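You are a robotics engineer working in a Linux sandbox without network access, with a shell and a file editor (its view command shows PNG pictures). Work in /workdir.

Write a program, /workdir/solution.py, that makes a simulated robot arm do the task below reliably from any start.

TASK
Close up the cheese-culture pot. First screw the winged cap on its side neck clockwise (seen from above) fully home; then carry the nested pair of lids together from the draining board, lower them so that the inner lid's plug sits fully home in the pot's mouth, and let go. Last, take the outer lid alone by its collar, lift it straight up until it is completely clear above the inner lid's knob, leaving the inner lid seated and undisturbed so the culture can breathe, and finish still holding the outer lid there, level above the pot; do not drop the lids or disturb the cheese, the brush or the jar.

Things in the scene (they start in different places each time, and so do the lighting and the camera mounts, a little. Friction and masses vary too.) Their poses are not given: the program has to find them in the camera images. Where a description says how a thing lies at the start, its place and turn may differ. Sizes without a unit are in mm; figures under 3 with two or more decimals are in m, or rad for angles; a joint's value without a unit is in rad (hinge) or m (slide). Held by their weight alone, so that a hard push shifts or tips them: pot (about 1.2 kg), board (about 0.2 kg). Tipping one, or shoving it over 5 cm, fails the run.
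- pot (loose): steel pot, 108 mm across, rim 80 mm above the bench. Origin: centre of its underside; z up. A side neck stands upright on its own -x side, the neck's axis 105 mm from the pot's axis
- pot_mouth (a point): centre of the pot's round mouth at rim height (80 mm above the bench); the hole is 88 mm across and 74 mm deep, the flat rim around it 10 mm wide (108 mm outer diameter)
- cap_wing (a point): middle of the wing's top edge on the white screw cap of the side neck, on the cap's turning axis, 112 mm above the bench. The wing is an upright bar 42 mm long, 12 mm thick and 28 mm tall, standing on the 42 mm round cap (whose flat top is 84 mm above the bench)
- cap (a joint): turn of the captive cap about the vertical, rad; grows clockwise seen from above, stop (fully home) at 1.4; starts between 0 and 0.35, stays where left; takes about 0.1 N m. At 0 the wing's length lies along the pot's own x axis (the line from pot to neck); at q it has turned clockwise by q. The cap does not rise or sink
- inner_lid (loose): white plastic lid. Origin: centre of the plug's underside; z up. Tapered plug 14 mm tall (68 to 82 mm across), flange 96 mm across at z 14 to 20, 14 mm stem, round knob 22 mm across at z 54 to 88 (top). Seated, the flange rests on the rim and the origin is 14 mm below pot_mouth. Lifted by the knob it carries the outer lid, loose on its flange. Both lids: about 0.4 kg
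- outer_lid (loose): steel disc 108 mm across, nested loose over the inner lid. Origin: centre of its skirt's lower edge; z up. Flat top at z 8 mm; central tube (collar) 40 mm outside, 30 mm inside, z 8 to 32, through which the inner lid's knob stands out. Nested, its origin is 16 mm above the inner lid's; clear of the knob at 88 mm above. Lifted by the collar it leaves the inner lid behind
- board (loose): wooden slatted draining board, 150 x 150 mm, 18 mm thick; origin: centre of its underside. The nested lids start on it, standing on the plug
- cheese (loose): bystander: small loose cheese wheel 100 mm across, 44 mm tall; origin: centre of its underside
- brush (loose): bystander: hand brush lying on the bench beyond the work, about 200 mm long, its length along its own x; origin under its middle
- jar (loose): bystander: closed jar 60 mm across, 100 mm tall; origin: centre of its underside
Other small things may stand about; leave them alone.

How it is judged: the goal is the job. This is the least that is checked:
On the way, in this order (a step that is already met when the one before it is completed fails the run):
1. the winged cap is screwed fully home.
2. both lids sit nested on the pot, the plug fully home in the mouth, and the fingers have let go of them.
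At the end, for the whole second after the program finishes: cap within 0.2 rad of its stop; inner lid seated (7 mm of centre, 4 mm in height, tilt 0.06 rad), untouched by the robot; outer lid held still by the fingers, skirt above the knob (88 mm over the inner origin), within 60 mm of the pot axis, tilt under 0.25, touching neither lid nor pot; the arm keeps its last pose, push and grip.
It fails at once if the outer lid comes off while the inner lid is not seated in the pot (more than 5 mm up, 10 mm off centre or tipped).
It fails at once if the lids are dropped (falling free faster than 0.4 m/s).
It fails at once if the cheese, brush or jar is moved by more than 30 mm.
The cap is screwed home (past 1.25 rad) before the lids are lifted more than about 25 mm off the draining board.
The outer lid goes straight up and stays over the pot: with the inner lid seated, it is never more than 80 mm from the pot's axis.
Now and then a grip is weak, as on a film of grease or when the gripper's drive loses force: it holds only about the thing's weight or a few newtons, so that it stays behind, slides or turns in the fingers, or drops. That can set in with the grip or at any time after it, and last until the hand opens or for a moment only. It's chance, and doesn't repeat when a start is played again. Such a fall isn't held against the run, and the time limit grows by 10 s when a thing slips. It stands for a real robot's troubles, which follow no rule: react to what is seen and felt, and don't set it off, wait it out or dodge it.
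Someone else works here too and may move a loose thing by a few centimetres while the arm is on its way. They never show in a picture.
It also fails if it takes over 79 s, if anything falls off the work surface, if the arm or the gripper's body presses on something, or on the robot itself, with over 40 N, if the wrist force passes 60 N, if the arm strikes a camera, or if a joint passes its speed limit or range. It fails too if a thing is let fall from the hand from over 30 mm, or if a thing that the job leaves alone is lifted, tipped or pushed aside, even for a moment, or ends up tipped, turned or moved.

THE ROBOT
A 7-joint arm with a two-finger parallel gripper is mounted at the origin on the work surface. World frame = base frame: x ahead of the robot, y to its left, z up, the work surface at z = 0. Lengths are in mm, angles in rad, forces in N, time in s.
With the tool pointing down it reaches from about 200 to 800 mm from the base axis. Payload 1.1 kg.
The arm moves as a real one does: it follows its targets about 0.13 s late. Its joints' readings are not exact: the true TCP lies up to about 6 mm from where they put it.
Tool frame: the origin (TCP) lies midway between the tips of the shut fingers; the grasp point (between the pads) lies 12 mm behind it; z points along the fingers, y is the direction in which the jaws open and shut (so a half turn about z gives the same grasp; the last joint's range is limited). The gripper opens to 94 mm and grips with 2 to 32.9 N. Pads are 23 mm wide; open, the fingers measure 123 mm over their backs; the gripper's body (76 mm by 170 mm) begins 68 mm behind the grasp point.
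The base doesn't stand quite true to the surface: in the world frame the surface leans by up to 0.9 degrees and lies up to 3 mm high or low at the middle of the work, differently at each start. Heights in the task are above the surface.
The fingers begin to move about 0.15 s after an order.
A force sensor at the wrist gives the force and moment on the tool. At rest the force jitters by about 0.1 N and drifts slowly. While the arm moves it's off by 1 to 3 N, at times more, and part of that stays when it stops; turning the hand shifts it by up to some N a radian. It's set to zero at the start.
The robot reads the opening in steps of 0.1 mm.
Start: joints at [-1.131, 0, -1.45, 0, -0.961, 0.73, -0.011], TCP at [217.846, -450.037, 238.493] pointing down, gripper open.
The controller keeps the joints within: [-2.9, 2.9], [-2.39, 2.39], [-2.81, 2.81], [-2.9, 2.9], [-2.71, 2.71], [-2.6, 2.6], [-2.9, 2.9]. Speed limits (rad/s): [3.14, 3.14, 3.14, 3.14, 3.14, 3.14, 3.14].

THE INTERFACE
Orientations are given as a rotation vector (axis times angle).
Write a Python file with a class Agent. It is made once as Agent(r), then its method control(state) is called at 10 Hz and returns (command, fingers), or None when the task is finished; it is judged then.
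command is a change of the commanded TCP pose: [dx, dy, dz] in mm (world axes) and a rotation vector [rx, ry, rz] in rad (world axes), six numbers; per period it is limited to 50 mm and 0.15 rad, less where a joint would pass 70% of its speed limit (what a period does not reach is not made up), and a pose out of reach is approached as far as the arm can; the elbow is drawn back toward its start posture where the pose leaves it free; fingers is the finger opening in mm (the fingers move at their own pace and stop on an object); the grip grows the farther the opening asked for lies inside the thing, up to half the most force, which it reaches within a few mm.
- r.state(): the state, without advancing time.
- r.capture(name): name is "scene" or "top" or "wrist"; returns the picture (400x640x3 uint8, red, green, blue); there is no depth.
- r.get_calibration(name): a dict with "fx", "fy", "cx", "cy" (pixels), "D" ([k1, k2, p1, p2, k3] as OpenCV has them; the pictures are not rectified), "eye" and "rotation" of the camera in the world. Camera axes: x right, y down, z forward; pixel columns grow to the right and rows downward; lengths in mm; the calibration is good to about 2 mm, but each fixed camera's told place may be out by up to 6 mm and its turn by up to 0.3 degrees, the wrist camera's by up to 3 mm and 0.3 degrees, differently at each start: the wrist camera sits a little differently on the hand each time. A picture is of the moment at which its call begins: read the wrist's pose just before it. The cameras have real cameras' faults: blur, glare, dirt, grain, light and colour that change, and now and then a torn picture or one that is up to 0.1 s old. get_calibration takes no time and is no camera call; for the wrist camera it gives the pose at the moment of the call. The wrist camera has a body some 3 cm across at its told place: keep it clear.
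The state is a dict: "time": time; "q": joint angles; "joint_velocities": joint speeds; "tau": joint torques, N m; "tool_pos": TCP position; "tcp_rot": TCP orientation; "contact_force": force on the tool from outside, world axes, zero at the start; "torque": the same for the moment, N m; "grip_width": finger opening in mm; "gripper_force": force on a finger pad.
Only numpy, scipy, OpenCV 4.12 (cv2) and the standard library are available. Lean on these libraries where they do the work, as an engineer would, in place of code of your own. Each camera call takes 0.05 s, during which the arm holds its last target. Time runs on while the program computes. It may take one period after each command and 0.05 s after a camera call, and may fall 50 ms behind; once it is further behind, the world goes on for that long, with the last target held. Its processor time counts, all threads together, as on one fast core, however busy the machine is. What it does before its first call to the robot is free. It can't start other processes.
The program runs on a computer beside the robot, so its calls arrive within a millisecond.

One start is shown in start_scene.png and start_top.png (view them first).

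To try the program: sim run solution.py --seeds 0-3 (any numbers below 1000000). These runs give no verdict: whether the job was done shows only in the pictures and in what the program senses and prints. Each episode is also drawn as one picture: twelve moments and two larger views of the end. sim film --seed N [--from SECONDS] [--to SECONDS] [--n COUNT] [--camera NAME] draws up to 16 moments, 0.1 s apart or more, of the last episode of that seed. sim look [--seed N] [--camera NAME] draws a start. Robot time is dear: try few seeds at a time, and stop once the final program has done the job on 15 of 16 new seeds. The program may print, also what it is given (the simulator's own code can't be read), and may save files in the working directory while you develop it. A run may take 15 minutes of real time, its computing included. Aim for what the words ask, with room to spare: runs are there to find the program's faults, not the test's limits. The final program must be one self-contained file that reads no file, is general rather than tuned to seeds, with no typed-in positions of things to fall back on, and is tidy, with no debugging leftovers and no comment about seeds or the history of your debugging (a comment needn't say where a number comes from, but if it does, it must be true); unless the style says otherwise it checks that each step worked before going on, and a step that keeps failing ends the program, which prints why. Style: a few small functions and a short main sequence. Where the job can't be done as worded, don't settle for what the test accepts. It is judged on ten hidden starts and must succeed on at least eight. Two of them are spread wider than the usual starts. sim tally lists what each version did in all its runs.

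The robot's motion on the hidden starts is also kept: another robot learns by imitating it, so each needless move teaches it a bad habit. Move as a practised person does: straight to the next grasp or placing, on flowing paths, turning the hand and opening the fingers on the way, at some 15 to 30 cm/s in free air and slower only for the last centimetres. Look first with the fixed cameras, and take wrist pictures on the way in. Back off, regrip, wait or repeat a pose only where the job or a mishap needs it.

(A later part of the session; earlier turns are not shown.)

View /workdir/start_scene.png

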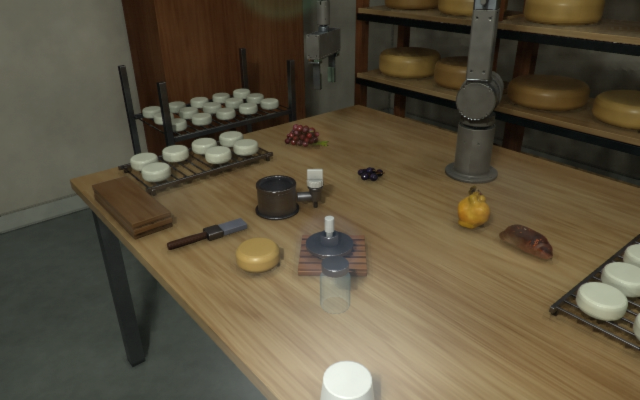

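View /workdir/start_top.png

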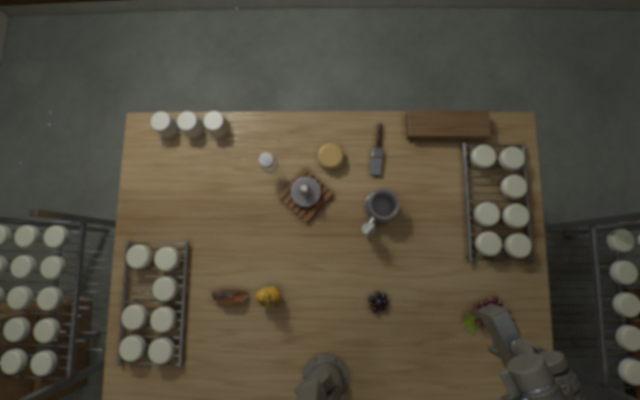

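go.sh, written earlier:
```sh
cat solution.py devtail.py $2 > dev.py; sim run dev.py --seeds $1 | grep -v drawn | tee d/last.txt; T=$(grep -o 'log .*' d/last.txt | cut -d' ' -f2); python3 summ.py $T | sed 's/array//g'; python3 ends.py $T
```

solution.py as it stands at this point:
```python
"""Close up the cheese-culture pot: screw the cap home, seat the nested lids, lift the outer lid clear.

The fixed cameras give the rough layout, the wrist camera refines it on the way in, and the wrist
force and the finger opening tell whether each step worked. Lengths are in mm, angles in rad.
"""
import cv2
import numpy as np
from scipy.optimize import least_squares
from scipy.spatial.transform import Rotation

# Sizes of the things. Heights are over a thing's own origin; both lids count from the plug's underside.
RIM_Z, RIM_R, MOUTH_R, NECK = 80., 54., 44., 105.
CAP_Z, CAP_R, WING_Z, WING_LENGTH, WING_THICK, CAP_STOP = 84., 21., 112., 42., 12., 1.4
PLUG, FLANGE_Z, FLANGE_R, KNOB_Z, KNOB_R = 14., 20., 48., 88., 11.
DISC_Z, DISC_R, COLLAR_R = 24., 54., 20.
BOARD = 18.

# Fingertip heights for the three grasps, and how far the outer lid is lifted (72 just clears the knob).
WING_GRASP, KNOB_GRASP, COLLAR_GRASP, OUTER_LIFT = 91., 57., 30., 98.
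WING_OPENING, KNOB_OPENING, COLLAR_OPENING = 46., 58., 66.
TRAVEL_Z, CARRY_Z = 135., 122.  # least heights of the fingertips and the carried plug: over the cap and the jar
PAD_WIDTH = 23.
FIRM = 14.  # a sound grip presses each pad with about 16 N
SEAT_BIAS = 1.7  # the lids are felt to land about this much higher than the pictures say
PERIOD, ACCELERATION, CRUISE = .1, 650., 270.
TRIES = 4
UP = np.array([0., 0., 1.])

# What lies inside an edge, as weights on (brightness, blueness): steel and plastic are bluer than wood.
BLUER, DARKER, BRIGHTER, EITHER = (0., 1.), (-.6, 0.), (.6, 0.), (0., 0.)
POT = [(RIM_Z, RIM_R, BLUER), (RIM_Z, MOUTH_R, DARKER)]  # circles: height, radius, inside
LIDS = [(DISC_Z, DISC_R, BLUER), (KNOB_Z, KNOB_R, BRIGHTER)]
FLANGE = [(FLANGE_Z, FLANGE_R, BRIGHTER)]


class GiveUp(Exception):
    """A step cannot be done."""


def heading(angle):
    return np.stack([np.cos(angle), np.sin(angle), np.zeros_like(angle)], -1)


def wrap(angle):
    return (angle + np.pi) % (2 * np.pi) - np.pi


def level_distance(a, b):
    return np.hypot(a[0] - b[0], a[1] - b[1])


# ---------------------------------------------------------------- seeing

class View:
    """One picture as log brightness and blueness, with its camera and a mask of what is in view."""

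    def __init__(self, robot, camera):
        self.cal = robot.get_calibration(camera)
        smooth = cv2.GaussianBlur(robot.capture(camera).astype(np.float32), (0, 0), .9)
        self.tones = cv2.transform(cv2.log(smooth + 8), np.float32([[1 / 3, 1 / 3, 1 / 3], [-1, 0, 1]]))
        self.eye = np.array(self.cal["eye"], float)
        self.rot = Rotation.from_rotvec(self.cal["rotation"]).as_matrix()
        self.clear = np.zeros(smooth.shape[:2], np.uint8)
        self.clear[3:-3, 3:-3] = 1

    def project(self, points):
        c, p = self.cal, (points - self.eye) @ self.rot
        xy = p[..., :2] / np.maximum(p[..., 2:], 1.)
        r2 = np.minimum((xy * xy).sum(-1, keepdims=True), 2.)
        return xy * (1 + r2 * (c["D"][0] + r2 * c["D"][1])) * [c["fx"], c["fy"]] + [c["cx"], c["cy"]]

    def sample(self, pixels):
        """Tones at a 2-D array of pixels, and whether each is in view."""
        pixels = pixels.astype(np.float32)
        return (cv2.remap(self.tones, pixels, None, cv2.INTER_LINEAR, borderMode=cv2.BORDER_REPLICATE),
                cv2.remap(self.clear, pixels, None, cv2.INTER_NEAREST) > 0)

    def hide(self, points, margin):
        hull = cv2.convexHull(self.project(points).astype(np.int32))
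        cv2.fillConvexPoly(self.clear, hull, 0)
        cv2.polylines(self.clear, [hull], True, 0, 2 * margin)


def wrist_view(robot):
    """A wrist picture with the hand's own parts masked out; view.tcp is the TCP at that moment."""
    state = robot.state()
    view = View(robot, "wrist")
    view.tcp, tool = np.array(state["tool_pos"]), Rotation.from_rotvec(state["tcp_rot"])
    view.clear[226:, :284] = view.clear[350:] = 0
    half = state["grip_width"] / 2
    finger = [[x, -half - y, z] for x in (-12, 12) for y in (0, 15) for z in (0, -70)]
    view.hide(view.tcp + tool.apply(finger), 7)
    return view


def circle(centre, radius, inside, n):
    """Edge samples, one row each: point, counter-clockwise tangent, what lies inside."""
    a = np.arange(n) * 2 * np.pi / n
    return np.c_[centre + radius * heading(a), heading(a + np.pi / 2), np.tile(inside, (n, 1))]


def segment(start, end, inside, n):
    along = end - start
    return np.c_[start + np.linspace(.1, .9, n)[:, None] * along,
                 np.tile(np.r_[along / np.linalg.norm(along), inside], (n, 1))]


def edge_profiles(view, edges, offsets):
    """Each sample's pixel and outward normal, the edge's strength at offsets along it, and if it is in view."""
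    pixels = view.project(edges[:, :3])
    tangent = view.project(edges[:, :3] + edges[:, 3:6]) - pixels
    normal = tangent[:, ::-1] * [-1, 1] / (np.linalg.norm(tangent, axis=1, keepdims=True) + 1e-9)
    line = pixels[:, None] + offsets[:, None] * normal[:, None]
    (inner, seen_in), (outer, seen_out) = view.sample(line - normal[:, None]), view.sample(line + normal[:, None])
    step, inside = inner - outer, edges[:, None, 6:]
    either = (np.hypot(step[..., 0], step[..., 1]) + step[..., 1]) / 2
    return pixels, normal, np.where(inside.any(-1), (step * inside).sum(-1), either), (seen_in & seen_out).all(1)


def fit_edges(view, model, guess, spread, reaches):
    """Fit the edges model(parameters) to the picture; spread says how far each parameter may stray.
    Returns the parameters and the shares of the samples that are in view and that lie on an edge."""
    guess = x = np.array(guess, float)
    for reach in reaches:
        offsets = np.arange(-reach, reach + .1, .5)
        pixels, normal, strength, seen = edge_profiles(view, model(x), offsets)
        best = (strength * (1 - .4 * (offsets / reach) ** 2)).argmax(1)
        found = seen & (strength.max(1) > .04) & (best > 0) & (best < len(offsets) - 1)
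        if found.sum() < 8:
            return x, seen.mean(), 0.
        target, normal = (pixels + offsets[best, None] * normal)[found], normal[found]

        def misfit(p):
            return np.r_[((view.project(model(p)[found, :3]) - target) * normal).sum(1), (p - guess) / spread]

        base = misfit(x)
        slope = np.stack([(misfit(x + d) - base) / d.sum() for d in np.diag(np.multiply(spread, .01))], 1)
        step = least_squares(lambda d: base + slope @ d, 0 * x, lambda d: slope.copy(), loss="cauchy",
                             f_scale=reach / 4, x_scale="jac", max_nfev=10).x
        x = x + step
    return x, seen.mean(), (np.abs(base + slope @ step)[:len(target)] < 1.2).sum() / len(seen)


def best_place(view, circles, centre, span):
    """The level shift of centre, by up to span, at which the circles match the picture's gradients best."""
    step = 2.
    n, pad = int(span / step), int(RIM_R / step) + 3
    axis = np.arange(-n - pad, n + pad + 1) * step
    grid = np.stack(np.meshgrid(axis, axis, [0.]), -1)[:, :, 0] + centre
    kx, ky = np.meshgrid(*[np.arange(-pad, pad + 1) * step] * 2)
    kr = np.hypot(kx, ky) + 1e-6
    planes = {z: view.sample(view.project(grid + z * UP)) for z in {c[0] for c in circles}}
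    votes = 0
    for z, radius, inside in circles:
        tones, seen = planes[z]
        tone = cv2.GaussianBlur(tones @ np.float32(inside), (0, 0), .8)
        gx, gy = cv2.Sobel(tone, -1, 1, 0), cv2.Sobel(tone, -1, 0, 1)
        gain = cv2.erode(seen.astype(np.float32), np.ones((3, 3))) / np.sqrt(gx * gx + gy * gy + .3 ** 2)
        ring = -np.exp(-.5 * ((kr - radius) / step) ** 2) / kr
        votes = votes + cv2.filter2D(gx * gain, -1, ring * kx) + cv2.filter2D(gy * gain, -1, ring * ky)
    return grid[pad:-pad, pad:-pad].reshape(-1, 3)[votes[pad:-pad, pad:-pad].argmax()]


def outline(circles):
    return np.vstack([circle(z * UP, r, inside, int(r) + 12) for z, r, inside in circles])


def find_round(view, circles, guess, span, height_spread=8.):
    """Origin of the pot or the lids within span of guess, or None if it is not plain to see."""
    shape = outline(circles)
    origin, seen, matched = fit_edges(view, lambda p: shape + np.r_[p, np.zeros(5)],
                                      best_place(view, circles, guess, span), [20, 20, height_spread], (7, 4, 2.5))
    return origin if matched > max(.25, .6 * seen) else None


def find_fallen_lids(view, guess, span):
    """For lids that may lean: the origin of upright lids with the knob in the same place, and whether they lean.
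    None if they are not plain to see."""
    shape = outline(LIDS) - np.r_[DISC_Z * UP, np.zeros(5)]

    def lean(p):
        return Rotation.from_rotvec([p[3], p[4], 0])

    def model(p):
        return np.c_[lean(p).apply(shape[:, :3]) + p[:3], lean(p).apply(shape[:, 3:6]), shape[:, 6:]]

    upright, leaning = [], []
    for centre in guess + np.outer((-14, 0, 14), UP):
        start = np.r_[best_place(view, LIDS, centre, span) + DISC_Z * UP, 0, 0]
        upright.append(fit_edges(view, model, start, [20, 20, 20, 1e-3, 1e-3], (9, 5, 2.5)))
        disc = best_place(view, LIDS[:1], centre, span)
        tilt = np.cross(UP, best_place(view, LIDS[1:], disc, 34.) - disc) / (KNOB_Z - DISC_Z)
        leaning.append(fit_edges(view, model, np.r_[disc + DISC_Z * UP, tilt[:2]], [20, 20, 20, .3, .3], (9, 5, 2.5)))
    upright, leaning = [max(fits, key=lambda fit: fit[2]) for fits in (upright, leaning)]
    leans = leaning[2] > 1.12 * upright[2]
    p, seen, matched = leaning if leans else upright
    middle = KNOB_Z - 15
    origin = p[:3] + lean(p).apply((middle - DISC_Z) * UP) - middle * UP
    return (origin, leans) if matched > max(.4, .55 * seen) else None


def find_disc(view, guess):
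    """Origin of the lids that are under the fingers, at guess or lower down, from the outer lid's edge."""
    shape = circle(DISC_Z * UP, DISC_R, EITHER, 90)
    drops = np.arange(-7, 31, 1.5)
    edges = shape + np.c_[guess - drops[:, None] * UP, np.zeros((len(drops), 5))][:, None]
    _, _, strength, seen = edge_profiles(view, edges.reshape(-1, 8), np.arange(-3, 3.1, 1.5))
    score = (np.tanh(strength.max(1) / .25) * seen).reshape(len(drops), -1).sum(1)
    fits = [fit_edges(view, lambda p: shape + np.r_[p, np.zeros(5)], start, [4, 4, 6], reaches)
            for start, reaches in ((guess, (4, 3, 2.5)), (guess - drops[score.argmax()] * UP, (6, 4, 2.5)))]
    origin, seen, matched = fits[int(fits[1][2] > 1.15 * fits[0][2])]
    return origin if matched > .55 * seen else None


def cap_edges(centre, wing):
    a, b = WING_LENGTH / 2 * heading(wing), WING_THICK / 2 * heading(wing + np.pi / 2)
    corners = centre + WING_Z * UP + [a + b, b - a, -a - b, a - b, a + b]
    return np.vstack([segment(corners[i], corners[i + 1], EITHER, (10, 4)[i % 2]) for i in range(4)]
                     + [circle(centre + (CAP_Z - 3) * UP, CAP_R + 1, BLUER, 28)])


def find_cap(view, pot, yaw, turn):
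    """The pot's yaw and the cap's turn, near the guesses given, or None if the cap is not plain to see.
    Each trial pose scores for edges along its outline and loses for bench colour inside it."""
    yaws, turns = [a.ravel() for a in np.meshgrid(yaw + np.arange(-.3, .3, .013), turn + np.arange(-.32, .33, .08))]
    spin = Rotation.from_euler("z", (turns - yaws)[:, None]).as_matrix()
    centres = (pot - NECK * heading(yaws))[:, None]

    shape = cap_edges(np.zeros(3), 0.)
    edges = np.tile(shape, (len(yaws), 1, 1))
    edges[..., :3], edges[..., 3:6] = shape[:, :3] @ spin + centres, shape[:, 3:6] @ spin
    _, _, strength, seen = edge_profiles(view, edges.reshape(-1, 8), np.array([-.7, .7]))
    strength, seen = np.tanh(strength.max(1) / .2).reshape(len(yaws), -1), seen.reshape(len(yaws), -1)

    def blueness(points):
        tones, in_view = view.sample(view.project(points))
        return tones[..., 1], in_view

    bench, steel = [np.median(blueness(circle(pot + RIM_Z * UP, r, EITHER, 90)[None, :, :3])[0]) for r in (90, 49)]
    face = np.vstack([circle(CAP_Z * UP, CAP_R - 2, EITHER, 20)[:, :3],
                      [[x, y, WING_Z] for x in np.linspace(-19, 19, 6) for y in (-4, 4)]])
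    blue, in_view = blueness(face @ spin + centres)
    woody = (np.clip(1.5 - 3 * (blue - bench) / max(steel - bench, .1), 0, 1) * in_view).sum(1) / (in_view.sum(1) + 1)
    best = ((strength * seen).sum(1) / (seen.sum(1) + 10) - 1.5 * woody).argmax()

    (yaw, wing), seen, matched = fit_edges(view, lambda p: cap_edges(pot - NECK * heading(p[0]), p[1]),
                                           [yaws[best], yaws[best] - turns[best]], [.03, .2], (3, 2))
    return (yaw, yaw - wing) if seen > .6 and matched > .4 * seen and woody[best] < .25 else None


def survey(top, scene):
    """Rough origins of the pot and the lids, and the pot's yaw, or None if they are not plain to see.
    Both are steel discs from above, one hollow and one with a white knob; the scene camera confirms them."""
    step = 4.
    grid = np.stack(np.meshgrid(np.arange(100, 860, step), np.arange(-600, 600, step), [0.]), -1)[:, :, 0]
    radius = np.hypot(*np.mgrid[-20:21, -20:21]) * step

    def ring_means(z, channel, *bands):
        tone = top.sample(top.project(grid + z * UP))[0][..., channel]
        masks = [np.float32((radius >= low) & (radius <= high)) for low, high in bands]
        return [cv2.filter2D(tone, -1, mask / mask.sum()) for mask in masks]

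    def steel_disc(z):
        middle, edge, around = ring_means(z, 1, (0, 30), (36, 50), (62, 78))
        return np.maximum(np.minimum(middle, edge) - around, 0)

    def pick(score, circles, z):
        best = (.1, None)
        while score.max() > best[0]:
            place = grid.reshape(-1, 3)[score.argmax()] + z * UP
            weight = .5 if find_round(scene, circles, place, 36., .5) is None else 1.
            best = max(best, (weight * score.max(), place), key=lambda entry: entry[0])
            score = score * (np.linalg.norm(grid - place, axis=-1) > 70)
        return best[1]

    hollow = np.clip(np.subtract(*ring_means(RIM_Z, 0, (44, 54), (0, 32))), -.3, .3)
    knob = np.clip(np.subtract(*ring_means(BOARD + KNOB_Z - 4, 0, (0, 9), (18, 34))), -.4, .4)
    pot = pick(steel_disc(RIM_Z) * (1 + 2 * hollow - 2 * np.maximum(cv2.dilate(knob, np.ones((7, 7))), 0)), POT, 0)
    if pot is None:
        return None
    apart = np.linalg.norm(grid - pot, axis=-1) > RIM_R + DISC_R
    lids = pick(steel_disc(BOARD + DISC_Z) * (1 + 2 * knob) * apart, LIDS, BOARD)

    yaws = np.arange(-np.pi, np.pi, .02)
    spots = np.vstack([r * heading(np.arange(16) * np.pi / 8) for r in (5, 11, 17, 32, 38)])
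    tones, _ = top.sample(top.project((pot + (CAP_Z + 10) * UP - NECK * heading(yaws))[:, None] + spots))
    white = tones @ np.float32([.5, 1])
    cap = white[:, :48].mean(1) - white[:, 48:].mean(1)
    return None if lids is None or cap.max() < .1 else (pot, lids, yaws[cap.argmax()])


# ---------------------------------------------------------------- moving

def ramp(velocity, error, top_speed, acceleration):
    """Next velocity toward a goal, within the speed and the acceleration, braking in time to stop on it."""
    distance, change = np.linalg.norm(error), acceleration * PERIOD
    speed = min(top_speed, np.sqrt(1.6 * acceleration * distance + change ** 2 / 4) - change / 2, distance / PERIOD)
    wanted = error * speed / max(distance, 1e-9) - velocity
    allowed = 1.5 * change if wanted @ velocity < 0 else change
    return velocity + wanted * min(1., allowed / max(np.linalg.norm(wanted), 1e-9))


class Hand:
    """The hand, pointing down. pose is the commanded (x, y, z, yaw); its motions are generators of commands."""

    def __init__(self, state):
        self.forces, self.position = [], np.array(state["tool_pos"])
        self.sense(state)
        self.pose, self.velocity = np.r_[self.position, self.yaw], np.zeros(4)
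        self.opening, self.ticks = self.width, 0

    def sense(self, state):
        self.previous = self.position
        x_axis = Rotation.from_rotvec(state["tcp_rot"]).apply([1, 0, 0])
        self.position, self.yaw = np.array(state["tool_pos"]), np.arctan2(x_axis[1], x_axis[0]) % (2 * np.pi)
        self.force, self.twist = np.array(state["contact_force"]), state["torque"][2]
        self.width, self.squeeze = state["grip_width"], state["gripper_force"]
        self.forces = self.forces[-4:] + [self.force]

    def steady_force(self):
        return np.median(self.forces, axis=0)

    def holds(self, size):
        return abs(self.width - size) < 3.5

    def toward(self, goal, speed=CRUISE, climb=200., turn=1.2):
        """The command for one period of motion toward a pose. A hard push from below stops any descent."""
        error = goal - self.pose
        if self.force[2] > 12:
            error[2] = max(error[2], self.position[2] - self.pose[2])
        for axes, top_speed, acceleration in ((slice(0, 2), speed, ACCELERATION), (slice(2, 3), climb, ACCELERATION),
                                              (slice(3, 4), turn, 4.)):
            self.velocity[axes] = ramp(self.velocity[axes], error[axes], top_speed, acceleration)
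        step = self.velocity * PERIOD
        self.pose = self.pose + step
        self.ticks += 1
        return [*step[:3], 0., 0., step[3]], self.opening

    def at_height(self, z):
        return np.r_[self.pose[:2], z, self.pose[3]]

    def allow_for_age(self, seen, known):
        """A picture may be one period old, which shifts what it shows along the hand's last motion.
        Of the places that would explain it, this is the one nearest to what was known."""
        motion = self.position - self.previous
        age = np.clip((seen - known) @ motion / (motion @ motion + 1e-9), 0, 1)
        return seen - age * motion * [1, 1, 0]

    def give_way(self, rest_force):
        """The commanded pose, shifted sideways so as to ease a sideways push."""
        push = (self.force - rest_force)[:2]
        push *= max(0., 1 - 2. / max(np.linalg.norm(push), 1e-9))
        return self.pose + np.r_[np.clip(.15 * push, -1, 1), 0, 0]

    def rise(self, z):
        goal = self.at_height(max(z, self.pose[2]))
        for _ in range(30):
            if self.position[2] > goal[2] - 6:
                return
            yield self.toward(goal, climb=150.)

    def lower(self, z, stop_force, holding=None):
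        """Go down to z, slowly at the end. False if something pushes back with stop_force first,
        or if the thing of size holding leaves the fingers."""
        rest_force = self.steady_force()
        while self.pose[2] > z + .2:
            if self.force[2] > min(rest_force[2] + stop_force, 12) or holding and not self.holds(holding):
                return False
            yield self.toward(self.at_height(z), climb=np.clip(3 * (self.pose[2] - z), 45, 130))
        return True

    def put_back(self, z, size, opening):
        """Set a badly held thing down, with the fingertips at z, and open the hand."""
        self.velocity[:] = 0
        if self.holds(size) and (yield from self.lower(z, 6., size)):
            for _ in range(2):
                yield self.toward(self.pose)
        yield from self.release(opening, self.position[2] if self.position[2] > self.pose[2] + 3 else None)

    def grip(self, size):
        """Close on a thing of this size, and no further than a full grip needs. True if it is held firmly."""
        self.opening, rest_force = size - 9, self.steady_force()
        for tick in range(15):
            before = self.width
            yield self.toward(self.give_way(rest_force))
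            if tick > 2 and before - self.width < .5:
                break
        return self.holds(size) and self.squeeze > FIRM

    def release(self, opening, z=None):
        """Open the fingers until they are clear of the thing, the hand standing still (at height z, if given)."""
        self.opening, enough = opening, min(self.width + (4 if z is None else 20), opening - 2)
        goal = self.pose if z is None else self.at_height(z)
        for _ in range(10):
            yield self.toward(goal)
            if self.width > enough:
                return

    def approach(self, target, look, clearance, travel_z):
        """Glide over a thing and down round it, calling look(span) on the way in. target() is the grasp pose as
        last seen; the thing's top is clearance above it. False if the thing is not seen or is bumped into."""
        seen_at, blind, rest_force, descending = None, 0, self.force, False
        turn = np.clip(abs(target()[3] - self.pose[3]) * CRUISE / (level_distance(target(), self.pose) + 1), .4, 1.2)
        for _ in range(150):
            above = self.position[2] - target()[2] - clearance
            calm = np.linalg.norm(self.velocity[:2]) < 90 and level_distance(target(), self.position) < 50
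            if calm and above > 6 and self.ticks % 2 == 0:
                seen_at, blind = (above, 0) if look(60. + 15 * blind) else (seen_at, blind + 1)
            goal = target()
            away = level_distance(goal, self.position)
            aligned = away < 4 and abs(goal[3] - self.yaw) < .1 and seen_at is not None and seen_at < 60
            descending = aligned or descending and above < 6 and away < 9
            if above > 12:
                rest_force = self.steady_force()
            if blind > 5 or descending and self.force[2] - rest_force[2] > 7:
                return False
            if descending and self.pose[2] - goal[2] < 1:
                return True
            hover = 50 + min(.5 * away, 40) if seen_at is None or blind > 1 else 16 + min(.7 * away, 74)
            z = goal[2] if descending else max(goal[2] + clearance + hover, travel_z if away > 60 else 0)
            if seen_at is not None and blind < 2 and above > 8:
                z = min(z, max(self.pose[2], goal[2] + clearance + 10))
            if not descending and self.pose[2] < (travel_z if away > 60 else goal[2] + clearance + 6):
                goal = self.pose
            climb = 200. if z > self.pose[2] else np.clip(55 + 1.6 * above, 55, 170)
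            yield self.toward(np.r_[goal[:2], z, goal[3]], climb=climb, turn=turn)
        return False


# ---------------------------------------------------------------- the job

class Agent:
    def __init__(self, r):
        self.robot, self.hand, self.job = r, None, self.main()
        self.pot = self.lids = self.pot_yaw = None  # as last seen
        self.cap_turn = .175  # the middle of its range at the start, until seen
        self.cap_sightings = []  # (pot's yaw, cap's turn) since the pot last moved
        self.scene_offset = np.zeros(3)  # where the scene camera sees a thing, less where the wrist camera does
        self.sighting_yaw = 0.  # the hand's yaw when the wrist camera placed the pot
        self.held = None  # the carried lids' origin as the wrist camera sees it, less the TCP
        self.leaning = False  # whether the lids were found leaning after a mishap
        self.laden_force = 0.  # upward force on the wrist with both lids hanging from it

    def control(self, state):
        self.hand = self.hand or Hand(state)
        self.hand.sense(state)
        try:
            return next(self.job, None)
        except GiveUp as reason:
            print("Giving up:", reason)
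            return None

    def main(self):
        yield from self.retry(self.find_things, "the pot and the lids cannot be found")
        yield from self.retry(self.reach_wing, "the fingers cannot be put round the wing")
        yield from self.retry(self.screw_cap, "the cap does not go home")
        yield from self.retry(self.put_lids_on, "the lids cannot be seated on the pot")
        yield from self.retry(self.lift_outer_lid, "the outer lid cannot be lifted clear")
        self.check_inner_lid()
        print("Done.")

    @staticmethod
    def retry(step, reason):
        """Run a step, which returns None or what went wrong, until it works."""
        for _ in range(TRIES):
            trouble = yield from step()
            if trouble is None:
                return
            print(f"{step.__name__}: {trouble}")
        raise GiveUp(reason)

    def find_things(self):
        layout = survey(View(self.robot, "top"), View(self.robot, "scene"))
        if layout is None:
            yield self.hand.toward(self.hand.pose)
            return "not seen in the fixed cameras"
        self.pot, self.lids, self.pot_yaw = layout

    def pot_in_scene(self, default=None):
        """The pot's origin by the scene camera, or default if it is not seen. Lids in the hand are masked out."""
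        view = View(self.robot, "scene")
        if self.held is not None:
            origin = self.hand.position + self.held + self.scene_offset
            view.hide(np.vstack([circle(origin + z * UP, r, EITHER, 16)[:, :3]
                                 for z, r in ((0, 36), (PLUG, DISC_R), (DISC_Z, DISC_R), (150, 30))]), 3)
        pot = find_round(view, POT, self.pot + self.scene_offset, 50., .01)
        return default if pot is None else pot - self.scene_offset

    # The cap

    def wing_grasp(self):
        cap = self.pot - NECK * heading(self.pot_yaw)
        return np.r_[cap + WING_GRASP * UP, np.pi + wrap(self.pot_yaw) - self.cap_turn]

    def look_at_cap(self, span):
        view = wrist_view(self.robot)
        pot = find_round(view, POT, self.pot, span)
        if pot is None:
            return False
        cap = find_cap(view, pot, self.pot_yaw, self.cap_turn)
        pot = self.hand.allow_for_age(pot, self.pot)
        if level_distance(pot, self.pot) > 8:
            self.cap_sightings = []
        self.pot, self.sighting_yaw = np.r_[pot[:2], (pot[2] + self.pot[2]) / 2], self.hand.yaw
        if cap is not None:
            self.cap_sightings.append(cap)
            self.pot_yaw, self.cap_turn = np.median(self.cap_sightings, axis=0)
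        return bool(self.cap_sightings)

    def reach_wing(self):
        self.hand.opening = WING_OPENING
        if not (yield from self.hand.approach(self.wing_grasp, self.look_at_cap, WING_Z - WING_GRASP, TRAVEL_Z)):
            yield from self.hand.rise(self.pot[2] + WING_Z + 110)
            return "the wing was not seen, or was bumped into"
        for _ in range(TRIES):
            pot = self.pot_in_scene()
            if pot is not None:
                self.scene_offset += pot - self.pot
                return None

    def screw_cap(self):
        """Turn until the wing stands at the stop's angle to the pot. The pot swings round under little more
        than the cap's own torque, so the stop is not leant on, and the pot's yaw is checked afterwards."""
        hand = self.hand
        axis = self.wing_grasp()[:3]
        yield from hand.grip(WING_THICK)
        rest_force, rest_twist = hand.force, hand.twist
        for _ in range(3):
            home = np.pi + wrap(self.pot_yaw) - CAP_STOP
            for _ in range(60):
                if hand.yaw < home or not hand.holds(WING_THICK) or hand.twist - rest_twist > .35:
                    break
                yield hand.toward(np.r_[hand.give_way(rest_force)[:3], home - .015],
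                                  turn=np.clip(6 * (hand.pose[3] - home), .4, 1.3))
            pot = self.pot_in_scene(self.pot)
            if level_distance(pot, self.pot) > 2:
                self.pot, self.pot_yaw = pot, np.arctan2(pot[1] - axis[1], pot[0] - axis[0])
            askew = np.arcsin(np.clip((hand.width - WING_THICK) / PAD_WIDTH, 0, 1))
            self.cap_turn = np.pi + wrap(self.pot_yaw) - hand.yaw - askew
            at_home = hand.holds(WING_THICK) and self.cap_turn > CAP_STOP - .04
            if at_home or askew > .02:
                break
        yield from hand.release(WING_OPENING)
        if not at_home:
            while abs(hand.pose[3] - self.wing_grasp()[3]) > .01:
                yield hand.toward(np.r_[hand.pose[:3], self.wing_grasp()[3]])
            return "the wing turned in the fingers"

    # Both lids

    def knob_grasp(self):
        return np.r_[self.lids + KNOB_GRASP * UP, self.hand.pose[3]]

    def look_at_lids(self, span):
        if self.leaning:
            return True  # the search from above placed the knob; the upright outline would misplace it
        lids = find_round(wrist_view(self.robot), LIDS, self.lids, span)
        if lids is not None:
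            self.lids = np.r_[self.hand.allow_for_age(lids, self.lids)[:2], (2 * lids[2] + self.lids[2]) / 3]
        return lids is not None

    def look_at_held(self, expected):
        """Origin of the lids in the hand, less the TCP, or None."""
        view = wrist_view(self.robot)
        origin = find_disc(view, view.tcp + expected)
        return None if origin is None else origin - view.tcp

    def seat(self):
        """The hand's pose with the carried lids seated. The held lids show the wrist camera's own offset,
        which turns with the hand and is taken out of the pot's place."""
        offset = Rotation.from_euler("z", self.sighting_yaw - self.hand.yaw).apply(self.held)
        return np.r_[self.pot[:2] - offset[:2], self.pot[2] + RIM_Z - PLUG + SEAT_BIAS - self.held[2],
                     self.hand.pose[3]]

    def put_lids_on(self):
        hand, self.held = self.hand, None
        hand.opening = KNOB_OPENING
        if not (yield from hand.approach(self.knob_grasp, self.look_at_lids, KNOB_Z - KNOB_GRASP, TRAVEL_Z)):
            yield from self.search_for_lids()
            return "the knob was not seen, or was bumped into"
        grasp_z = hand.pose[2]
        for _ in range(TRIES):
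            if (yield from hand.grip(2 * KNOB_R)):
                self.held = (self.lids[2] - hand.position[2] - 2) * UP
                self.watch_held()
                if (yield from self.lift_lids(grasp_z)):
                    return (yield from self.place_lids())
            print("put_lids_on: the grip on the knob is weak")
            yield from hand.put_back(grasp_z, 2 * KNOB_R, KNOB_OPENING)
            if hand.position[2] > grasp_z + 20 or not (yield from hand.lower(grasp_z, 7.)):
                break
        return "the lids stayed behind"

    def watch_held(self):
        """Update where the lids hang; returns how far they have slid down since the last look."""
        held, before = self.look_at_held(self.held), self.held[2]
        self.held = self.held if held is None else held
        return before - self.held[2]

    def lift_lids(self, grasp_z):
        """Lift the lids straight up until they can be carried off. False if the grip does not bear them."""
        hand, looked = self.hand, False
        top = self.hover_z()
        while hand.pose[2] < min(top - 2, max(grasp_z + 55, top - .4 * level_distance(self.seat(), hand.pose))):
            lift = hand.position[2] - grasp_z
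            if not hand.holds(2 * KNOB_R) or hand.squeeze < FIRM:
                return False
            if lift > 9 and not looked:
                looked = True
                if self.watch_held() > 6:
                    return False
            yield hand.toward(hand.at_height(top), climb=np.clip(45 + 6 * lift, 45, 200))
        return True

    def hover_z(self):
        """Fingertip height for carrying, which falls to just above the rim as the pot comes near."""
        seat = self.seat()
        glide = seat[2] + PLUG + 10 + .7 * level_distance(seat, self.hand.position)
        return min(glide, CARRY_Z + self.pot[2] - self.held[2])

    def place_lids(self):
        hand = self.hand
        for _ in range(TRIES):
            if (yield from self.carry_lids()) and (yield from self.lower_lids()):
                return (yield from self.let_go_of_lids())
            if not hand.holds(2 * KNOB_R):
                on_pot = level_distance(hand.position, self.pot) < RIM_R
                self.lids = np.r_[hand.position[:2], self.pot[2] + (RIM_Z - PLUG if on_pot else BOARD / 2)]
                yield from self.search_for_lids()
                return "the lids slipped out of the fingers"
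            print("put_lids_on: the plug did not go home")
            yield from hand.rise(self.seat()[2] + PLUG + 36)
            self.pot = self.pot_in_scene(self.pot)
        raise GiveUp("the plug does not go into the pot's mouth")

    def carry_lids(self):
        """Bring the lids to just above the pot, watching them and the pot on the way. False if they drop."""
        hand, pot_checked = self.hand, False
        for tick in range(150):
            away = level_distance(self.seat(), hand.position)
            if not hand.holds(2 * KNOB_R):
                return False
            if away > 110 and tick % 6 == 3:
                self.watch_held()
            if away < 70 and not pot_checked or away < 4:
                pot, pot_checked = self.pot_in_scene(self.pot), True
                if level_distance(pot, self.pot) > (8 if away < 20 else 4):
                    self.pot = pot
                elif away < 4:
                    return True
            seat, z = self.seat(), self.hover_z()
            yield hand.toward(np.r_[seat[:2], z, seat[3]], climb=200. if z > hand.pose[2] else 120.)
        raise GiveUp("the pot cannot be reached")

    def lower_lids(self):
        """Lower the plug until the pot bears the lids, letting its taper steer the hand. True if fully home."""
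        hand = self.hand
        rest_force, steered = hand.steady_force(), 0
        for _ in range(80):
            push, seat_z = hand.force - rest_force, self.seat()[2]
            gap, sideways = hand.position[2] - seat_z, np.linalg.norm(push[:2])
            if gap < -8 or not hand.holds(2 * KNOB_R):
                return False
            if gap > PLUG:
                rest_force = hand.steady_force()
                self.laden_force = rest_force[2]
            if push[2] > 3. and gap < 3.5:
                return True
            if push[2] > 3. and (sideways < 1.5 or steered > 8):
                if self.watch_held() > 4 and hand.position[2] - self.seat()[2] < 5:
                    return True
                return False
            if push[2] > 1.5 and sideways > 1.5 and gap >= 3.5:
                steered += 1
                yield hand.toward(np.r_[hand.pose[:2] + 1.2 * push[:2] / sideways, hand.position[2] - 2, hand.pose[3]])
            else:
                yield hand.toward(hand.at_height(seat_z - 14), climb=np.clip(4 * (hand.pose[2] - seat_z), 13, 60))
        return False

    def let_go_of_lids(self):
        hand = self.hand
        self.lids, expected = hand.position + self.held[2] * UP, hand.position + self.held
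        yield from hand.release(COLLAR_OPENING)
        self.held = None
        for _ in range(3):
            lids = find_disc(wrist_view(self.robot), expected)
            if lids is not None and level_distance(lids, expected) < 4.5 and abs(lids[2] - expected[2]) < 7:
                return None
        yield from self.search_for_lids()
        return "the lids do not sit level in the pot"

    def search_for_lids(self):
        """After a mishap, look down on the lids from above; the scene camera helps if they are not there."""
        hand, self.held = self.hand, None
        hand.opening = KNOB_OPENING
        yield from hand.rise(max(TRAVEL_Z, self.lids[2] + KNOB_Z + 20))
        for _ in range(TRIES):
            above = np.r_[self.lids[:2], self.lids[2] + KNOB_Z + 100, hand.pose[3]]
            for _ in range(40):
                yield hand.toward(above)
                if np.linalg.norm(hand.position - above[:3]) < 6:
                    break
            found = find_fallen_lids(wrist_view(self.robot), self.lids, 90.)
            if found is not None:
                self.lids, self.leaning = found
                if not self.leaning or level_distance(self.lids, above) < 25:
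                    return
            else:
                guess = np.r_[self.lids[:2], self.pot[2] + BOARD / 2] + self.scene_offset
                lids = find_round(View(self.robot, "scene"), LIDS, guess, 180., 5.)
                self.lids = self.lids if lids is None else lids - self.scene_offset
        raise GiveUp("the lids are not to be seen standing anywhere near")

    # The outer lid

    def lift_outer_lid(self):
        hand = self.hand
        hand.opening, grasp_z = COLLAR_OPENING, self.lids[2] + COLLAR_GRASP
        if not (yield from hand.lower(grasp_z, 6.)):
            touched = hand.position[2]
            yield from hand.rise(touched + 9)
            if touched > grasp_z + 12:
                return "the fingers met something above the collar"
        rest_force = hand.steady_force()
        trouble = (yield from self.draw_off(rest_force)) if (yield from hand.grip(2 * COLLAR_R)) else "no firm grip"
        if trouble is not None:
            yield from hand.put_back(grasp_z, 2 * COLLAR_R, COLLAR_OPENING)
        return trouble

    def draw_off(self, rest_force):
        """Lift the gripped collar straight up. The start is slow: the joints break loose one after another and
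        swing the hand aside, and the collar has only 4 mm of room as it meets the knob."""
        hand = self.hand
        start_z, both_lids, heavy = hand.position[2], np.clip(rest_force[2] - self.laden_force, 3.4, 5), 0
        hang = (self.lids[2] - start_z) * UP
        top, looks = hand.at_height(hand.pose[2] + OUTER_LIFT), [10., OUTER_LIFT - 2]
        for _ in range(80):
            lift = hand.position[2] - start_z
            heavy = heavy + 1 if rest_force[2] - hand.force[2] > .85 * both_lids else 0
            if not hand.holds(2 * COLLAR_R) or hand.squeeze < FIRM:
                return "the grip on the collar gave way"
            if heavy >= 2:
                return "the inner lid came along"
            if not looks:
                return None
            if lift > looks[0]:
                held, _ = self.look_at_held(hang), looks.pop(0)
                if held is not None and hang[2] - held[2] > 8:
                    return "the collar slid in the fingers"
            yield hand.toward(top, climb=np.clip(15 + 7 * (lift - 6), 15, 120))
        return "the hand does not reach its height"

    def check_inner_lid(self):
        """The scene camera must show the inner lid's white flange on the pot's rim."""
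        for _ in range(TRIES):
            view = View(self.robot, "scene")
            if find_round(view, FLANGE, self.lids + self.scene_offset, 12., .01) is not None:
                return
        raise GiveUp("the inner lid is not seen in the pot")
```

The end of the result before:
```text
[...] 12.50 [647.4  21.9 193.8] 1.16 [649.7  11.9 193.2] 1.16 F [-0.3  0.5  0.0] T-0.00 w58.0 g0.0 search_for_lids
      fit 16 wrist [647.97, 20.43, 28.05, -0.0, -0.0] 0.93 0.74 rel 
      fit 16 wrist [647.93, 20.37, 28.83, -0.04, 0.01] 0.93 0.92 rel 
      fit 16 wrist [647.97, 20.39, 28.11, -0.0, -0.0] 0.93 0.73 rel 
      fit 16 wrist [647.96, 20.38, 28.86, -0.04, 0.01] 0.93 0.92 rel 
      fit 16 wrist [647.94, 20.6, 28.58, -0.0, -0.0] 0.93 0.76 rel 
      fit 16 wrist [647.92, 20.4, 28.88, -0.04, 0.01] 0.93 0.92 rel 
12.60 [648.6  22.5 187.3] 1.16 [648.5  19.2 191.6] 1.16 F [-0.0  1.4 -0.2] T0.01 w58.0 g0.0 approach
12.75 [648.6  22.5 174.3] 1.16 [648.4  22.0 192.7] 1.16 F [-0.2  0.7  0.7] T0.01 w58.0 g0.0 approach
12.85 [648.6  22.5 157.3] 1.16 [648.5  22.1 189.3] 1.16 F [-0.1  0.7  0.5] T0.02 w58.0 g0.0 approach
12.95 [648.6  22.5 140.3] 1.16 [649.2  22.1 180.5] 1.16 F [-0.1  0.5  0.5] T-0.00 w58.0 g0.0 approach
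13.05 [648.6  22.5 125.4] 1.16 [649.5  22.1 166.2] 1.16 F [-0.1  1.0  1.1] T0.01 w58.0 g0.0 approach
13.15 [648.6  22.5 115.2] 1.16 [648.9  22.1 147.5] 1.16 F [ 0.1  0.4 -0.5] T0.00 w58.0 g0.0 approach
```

```bash
cd /workdir; python3 - <<'E'
exec(open('ed.py').read())
between("class Hand:","    def allow_for_age(",'''class Hand:
    """The hand, pointing down. pose is the commanded (x, y, z, yaw); its motions are generators of commands."""

    def __init__(self, state):
        self.forces, self.position, self.yaw = [], np.array(state["tool_pos"]), np.pi
        self.sense(state)
        self.pose, self.velocity = np.r_[self.position, self.yaw], np.zeros(4)
        self.opening, self.ticks = self.width, 0

    def sense(self, state):
        x_axis = Rotation.from_rotvec(state["tcp_rot"]).apply([1, 0, 0])
        self.yaw += wrap(np.arctan2(x_axis[1], x_axis[0]) - self.yaw)
        self.previous, self.position, self.last_joint = self.position, np.array(state["tool_pos"]), state["q"][-1]
        self.force, self.twist = np.array(state["contact_force"]), state["torque"][2]
        self.width, self.squeeze = state["grip_width"], state["gripper_force"]
        self.forces = self.forces[-4:] + [self.force]

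    def steady_force(self):
        return np.median(self.forces, axis=0)

    def holds(self, size):
        return abs(self.width - size) < 3.5 and self.squeeze > .3

    def holds_firmly(self, size):
        return self.holds(size) and self.squeeze > FIRM

    def toward(self, goal, speed=CRUISE, climb=200., turn=1.2):
        """The command for one period of motion toward a pose. A hard push from below stops any descent."""
        if self.force[2] > 14 and max(goal[2], self.pose[2]) < self.position[2]:
            return self.halt()
        error = goal - self.pose
        for axes, top_speed, acceleration in ((slice(0, 2), speed, ACCELERATION), (slice(2, 3), climb, ACCELERATION),
                                              (slice(3, 4), turn, 4.)):
            self.velocity[axes] = ramp(self.velocity[axes], error[axes], top_speed, acceleration)
        return self.command(self.velocity * PERIOD)

    def halt(self):
        """The command that stops the hand at once, at the height it has reached."""
        self.velocity[:] = 0
        return self.command(np.r_[0, 0, np.clip(self.position[2] - self.pose[2], -25, 25), 0])

    def command(self, step):
        self.pose = self.pose + step
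        self.ticks += 1
        return [*step[:3], 0., 0., step[3]], self.opening

    def at_height(self, z):
        return np.r_[self.pose[:2], z, self.pose[3]]

''')
between("    def rise(","    def approach(",'''    def move(self, goal):
        for _ in range(60):
            if np.linalg.norm(self.position - goal[:3]) < 6 and abs(self.yaw - goal[3]) < .05:
                return
            yield self.toward(goal, climb=150.)

    def rise(self, z):
        if z > self.position[2]:
            yield from self.move(self.at_height(z))

    def lower(self, z, holding=None):
        """Go down to z, slowly at the end. Halts and returns False if something pushes back first,
        or if the thing of size holding leaves the fingers."""
        limit = min(self.steady_force()[2] + 6, 12)
        while self.pose[2] > z + .2:
            if self.force[2] > limit or holding and not self.holds(holding):
                yield self.halt()
                return False
            yield self.toward(self.at_height(z), climb=np.clip(3 * (self.pose[2] - z), 45, 55 if holding else 130))
        return True

    def put_back(self, z, size, opening):
        """Set a badly held thing down, with the fingertips at z, and open the hand."""
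        if self.holds(size):
            yield self.halt()
            yield from self.lower(z, size)
        for _ in range(2 if self.holds(size) else 0):
            yield self.toward(self.pose)
        yield from self.release(opening, opening - 10)

    def grip(self, size):
        """Close on a thing of this size, and no further than a full grip needs. True if it is held firmly."""
        self.opening, rest_force = size - 9, self.steady_force()
        for tick in range(15):
            before = self.width
            yield self.toward(self.give_way(rest_force))
            if tick > 2 and before - self.width < .5:
                break
        return self.holds_firmly(size)

    def release(self, opening, enough):
        """Open the fingers, and wait until they are enough apart for the hand to move."""
        self.opening, goal = opening, self.pose
        for _ in range(10):
            yield self.toward(goal)
            if self.width > enough:
                return

''')
rep('''            if blind > 5 or descending and self.force[2] - rest_force[2] > 7:
''','''            if blind > 5 or descending and self.force[2] - rest_force[2] > 7:
                yield self.halt()
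''')
rep("def toward(self, goal, speed=CRUISE, climb=200., turn=1.2)","def toward(self, goal, climb=200., turn=1.2)")
rep("(slice(0, 2), speed, ACC","(slice(0, 2), CRUISE, ACC")
rep('''        self.cap_sightings = []  #''','''        self.jaw_yaw = np.pi  # the hand's yaw on the wing, less the wing's own
        self.cap_sightings = []  #''')
rep("np.pi + wrap(self.pot_yaw) - self.cap_turn]","self.jaw_yaw + self.pot_yaw - self.cap_turn]")
between("    def screw_cap(","    def look_at_held(",'''    def screw_cap(self):
        hand = self.hand
        yield from hand.grip(WING_THICK)
        missed = not hand.holds(WING_THICK) and hand.width < WING_THICK
        at_home = not missed and (yield from self.turn_wing())
        yield from hand.release(WING_OPENING, WING_THICK + 4)
        if at_home:
            return None
        if missed:
            self.cap_sightings = []
            yield from self.retry(self.reach_wing, "the fingers cannot be put round the wing")
            return "the fingers shut on nothing"
        if hand.last_joint > WRIST_LIMIT - .1:
            self.jaw_yaw += np.pi
            yield from hand.rise(self.pot[2] + WING_Z + 20)
            yield from hand.move(np.r_[hand.pose[:3], self.wing_grasp()[3]])
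            yield from hand.lower(self.wing_grasp()[2])
            return "the wrist ran out of travel"
        yield from hand.move(np.r_[hand.pose[:3], self.wing_grasp()[3]])
        return "the wing turned in the fingers"

    def turn_wing(self):
        """Turn until the wing stands at the stop's angle to the pot; True if it does. The pot swings round under
        little more than the cap's own torque, so the stop is not leant on, and the pot's yaw is checked after."""
        hand, axis = self.hand, self.wing_grasp()[:3]
        rest_force, rest_twist = hand.force, hand.twist
        for _ in range(3):
            home = self.jaw_yaw + self.pot_yaw - CAP_STOP
            end = max(home, hand.yaw - (WRIST_LIMIT - hand.last_joint))
            for _ in range(60):
                if hand.yaw < end or not hand.holds(WING_THICK) or hand.twist - rest_twist > .35:
                    break
                yield hand.toward(np.r_[hand.give_way(rest_force)[:3], end - .015],
                                  turn=np.clip(6 * (hand.pose[3] - end), .4, 1.3))
            pot = self.pot_in_scene(self.pot)
            if level_distance(pot, self.pot) > 2:
                self.pot_yaw += wrap(np.arctan2(pot[1] - axis[1], pot[0] - axis[0]) - self.pot_yaw)
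                self.pot = pot
            askew = np.arcsin(np.clip((hand.width - WING_THICK) / PAD_WIDTH, 0, 1))
            self.cap_turn = self.jaw_yaw + self.pot_yaw - hand.yaw - askew
            if hand.holds(WING_THICK) and self.cap_turn > CAP_STOP - .04:
                return True
            if askew > .02 or end > home:
                break
        return False

    # Both lids

    def knob_grasp(self):
        """The knob is round, so the hand keeps its yaw unless the last joint would come near its limit."""
        bearing = max(np.arctan2(place[1], place[0]) for place in (self.lids, self.pot))
        return np.r_[self.lids + KNOB_GRASP * UP, max(self.hand.pose[3], bearing + np.pi - (WRIST_LIMIT - .3))]

    def without_pot(self, view, offset=0.):
        """The view with the pot masked out, so that its rim is not taken for the outer lid."""
        rings = [circle(self.pot + offset + z * UP, RIM_R + 4, EITHER, 16)[:, :3] for z in (0, RIM_Z + 8)]
        view.hide(np.vstack(rings), 2)
        return view

    def look_at_lids(self, span):
        if self.leaning:
            return True  # the search from above placed the knob; the upright outline would misplace it
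        view, on_pot = wrist_view(self.robot), level_distance(self.lids, self.pot) < RIM_R
        lids = find_round(view if on_pot else self.without_pot(view), LIDS, self.lids, span)
        if lids is not None:
            self.lids = np.r_[self.hand.allow_for_age(lids, self.lids)[:2], (2 * lids[2] + self.lids[2]) / 3]
        return lids is not None

''')
between("        grasp_z = hand.pose[2]\n","    def watch_held(",'''        grasp_z = hand.pose[2]
        for _ in range(TRIES):
            if (yield from hand.grip(2 * KNOB_R)):
                self.held = (self.lids[2] - hand.position[2] - 2) * UP
                self.watch_held()
                if np.abs(self.seat()[:3] - hand.position).max() < 3.5:
                    return (yield from self.let_go_of_lids())
                if (yield from self.lift_lids(grasp_z)):
                    return (yield from self.place_lids())
            if not hand.holds(2 * KNOB_R):
                break
            print("put_lids_on: the grip on the knob is weak")
            yield from hand.put_back(grasp_z, 2 * KNOB_R, KNOB_OPENING)
            if hand.position[2] > grasp_z + 20 or not (yield from hand.lower(grasp_z)):
                break
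        yield from self.search_for_lids()
        return "the lids stayed behind"

''')
rep("if not hand.holds(2 * KNOB_R) or hand.squeeze < FIRM:","if not hand.holds_firmly(2 * KNOB_R):")
rep("if not hand.holds(2 * COLLAR_R) or hand.squeeze < FIRM:","if not hand.holds_firmly(2 * COLLAR_R):")
between("    def place_lids(","    def carry_lids(",'''    def place_lids(self):
        hand = self.hand
        for _ in range(TRIES):
            if (yield from self.carry_lids()) and (yield from self.lower_lids()):
                return (yield from self.let_go_of_lids())
            if hand.holds(2 * KNOB_R):
                print("put_lids_on: the plug did not go home")
                yield from hand.rise(self.seat()[2] + PLUG + 36)
            if not hand.holds(2 * KNOB_R):
                self.lids = np.r_[hand.position[:2], self.pot[2] + BOARD / 2]
                yield from self.search_for_lids()
                return "the lids slipped out of the fingers"
            self.pot = self.pot_in_scene(self.pot)
        raise GiveUp("the plug does not go into the pot's mouth")

''')
rep("yield from hand.release(COLLAR_OPENING)","yield from hand.release(COLLAR_OPENING, 2 * KNOB_R + 3)")
between("    def search_for_lids(","    # The outer lid",'''    def search_for_lids(self):
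        """After a mishap, look down on the lids from above: first on the bench, then on the pot.
        If they are not there, the scene camera says where to look next."""
        hand, self.held = self.hand, None
        hand.opening, on_pot = KNOB_OPENING, self.pot + (RIM_Z - PLUG + 6) * UP
        yield from hand.rise(max(TRAVEL_Z, self.lids[2] + KNOB_Z + 20))
        for _ in range(TRIES):
            guess, near_pot = np.r_[self.lids[:2], self.pot[2] + BOARD / 2], level_distance(self.lids, self.pot) < 90
            yield from hand.move(np.r_[guess[:2], (on_pot if near_pot else guess)[2] + KNOB_Z + 100, hand.pose[3]])
            found = find_fallen_lids(self.without_pot(wrist_view(self.robot)), guess, 130. if near_pot else 90.)
            if found is None and near_pot:
                found = find_fallen_lids(wrist_view(self.robot), on_pot, 50.)
            if found is None:
                view = self.without_pot(View(self.robot, "scene"), self.scene_offset)
                lids = find_round(view, LIDS, guess + self.scene_offset, 200., 5.)
                self.lids = on_pot if lids is None else lids - self.scene_offset
                continue
            self.lids, self.leaning = found
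            if not self.leaning or level_distance(self.lids, guess) < 25:
                return
        raise GiveUp("the lids are not to be seen standing anywhere near")

''')
rep("hand.lower(grasp_z, 6.)","hand.lower(grasp_z)")
rep("yield from hand.rise(touched + 9)","yield from hand.rise(touched + 8)")
rep("    leans = leaning[2] > 1.12 * upright[2]\n    p, seen, matched = leaning if leans else upright\n","    p, seen, matched = leaning if leaning[2] > 1.12 * upright[2] else upright\n")
rep("    return (origin, leans) if matched > max(.4, .55 * seen) else None","""    tones, _ = view.sample(view.project(model(p)[None, :, :3] * .8 + p[:3] * .2))
    on_disc = shape[:, 2] == 0
    white_knob = np.median(tones[0, ~on_disc, 0]) > np.median(tones[0, on_disc, 0]) - .05
    return (origin, np.hypot(p[3], p[4]) > .08) if white_knob and matched > max(.4, .55 * seen) else None""")
rep("TRIES = 4\n","WRIST_LIMIT = 2.8  # the last joint stops at 2.9\nTRIES = 4\n")
save()
E
sed -i "s/if c: print/if len(c)>2: print/" summ.py
(cat drop.py; echo "MODES={4244:'over',4227:'mid',4627:'edge',4006:'rim',4353:'lift'}") | sed "s/away<45/away<85/; s/n<3:/n<2:/" > d/m.py; bash go.sh 4-7 d/m.py 2>&1 | grep -v "^   [psc][oc][ten]";  bash go.sh 9-9 d/m.py 2>&1 | grep -v "^   [psc][oc][ten]"
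```

```text
seed 4: ran (22.32 s, 0.07 s of it while the program computed)
  peaks (forces smoothed over 0.04 s; joint_speed as a share of its limit): {'wrist_N': 8.12, 'joint_speed': 0.42}
  printed:
    TEST over 12.2
    put_lids_on: the lids slipped out of the fingers
    Done.
    log 4244_98
seed 5: ran (23.35 s)
  peaks (forces smoothed over 0.04 s; joint_speed as a share of its limit): {'wrist_N': 6.83, 'joint_speed': 0.42}
  printed:
    TEST mid 12.35
    put_lids_on: the lids slipped out of the fingers
    Done.
    log 4227_40
seed 6: ran (21.75 s, 0.05 s of it while the program computed)
  peaks (forces smoothed over 0.04 s; joint_speed as a share of its limit): {'wrist_N': 4.71, 'joint_speed': 0.42}
  printed:
    TEST edge 10.05
    put_lids_on: the lids slipped out of the fingers
    Done.
    log 4627_174
seed 7: ran (21.72 s, 0.07 s of it while the program computed)
  peaks (forces smoothed over 0.04 s; joint_speed as a share of its limit): {'wrist_N': 13.05, 'joint_speed': 0.42}
  printed:
    TEST rim 12.2
    put_lids_on: the lids slipped out of the fingers
    Done.
    log 4006_243
4 run
4244_98 T 21.0 caps [-0.567, -0.568, -0.585] Fcap 8.4 Fseat 6.7 Fcol 2.5
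4227_40 T 22.0 caps [-0.279, -0.281, -0.28] Fcap 3.2 Fseat 4.9 Fcol 2.0
4627_174 T 20.4 caps [-0.162, -0.171, -0.172] Fcap 3.2 Fseat 4.2 Fcol 2.2
4006_243 T 20.4 caps [-0.36, -0.364] Fcap 2.6 Fseat 12.0 Fcol 20.5
seed 9: ran (22.0 s)
  peaks (forces smoothed over 0.04 s; joint_speed as a share of its limit): {'wrist_N': 6.51, 'joint_speed': 0.42}; upsets: ['pot was moved 22 mm at 1.8 s']
  printed:
    TEST lift 10.0
    put_lids_on: the lids stayed behind
    Done.
    log 4353_59
1 run
4353_59 T 20.6 caps [-0.16, -0.176] Fcap 4.3 Fseat 6.4 Fcol 2.7
```

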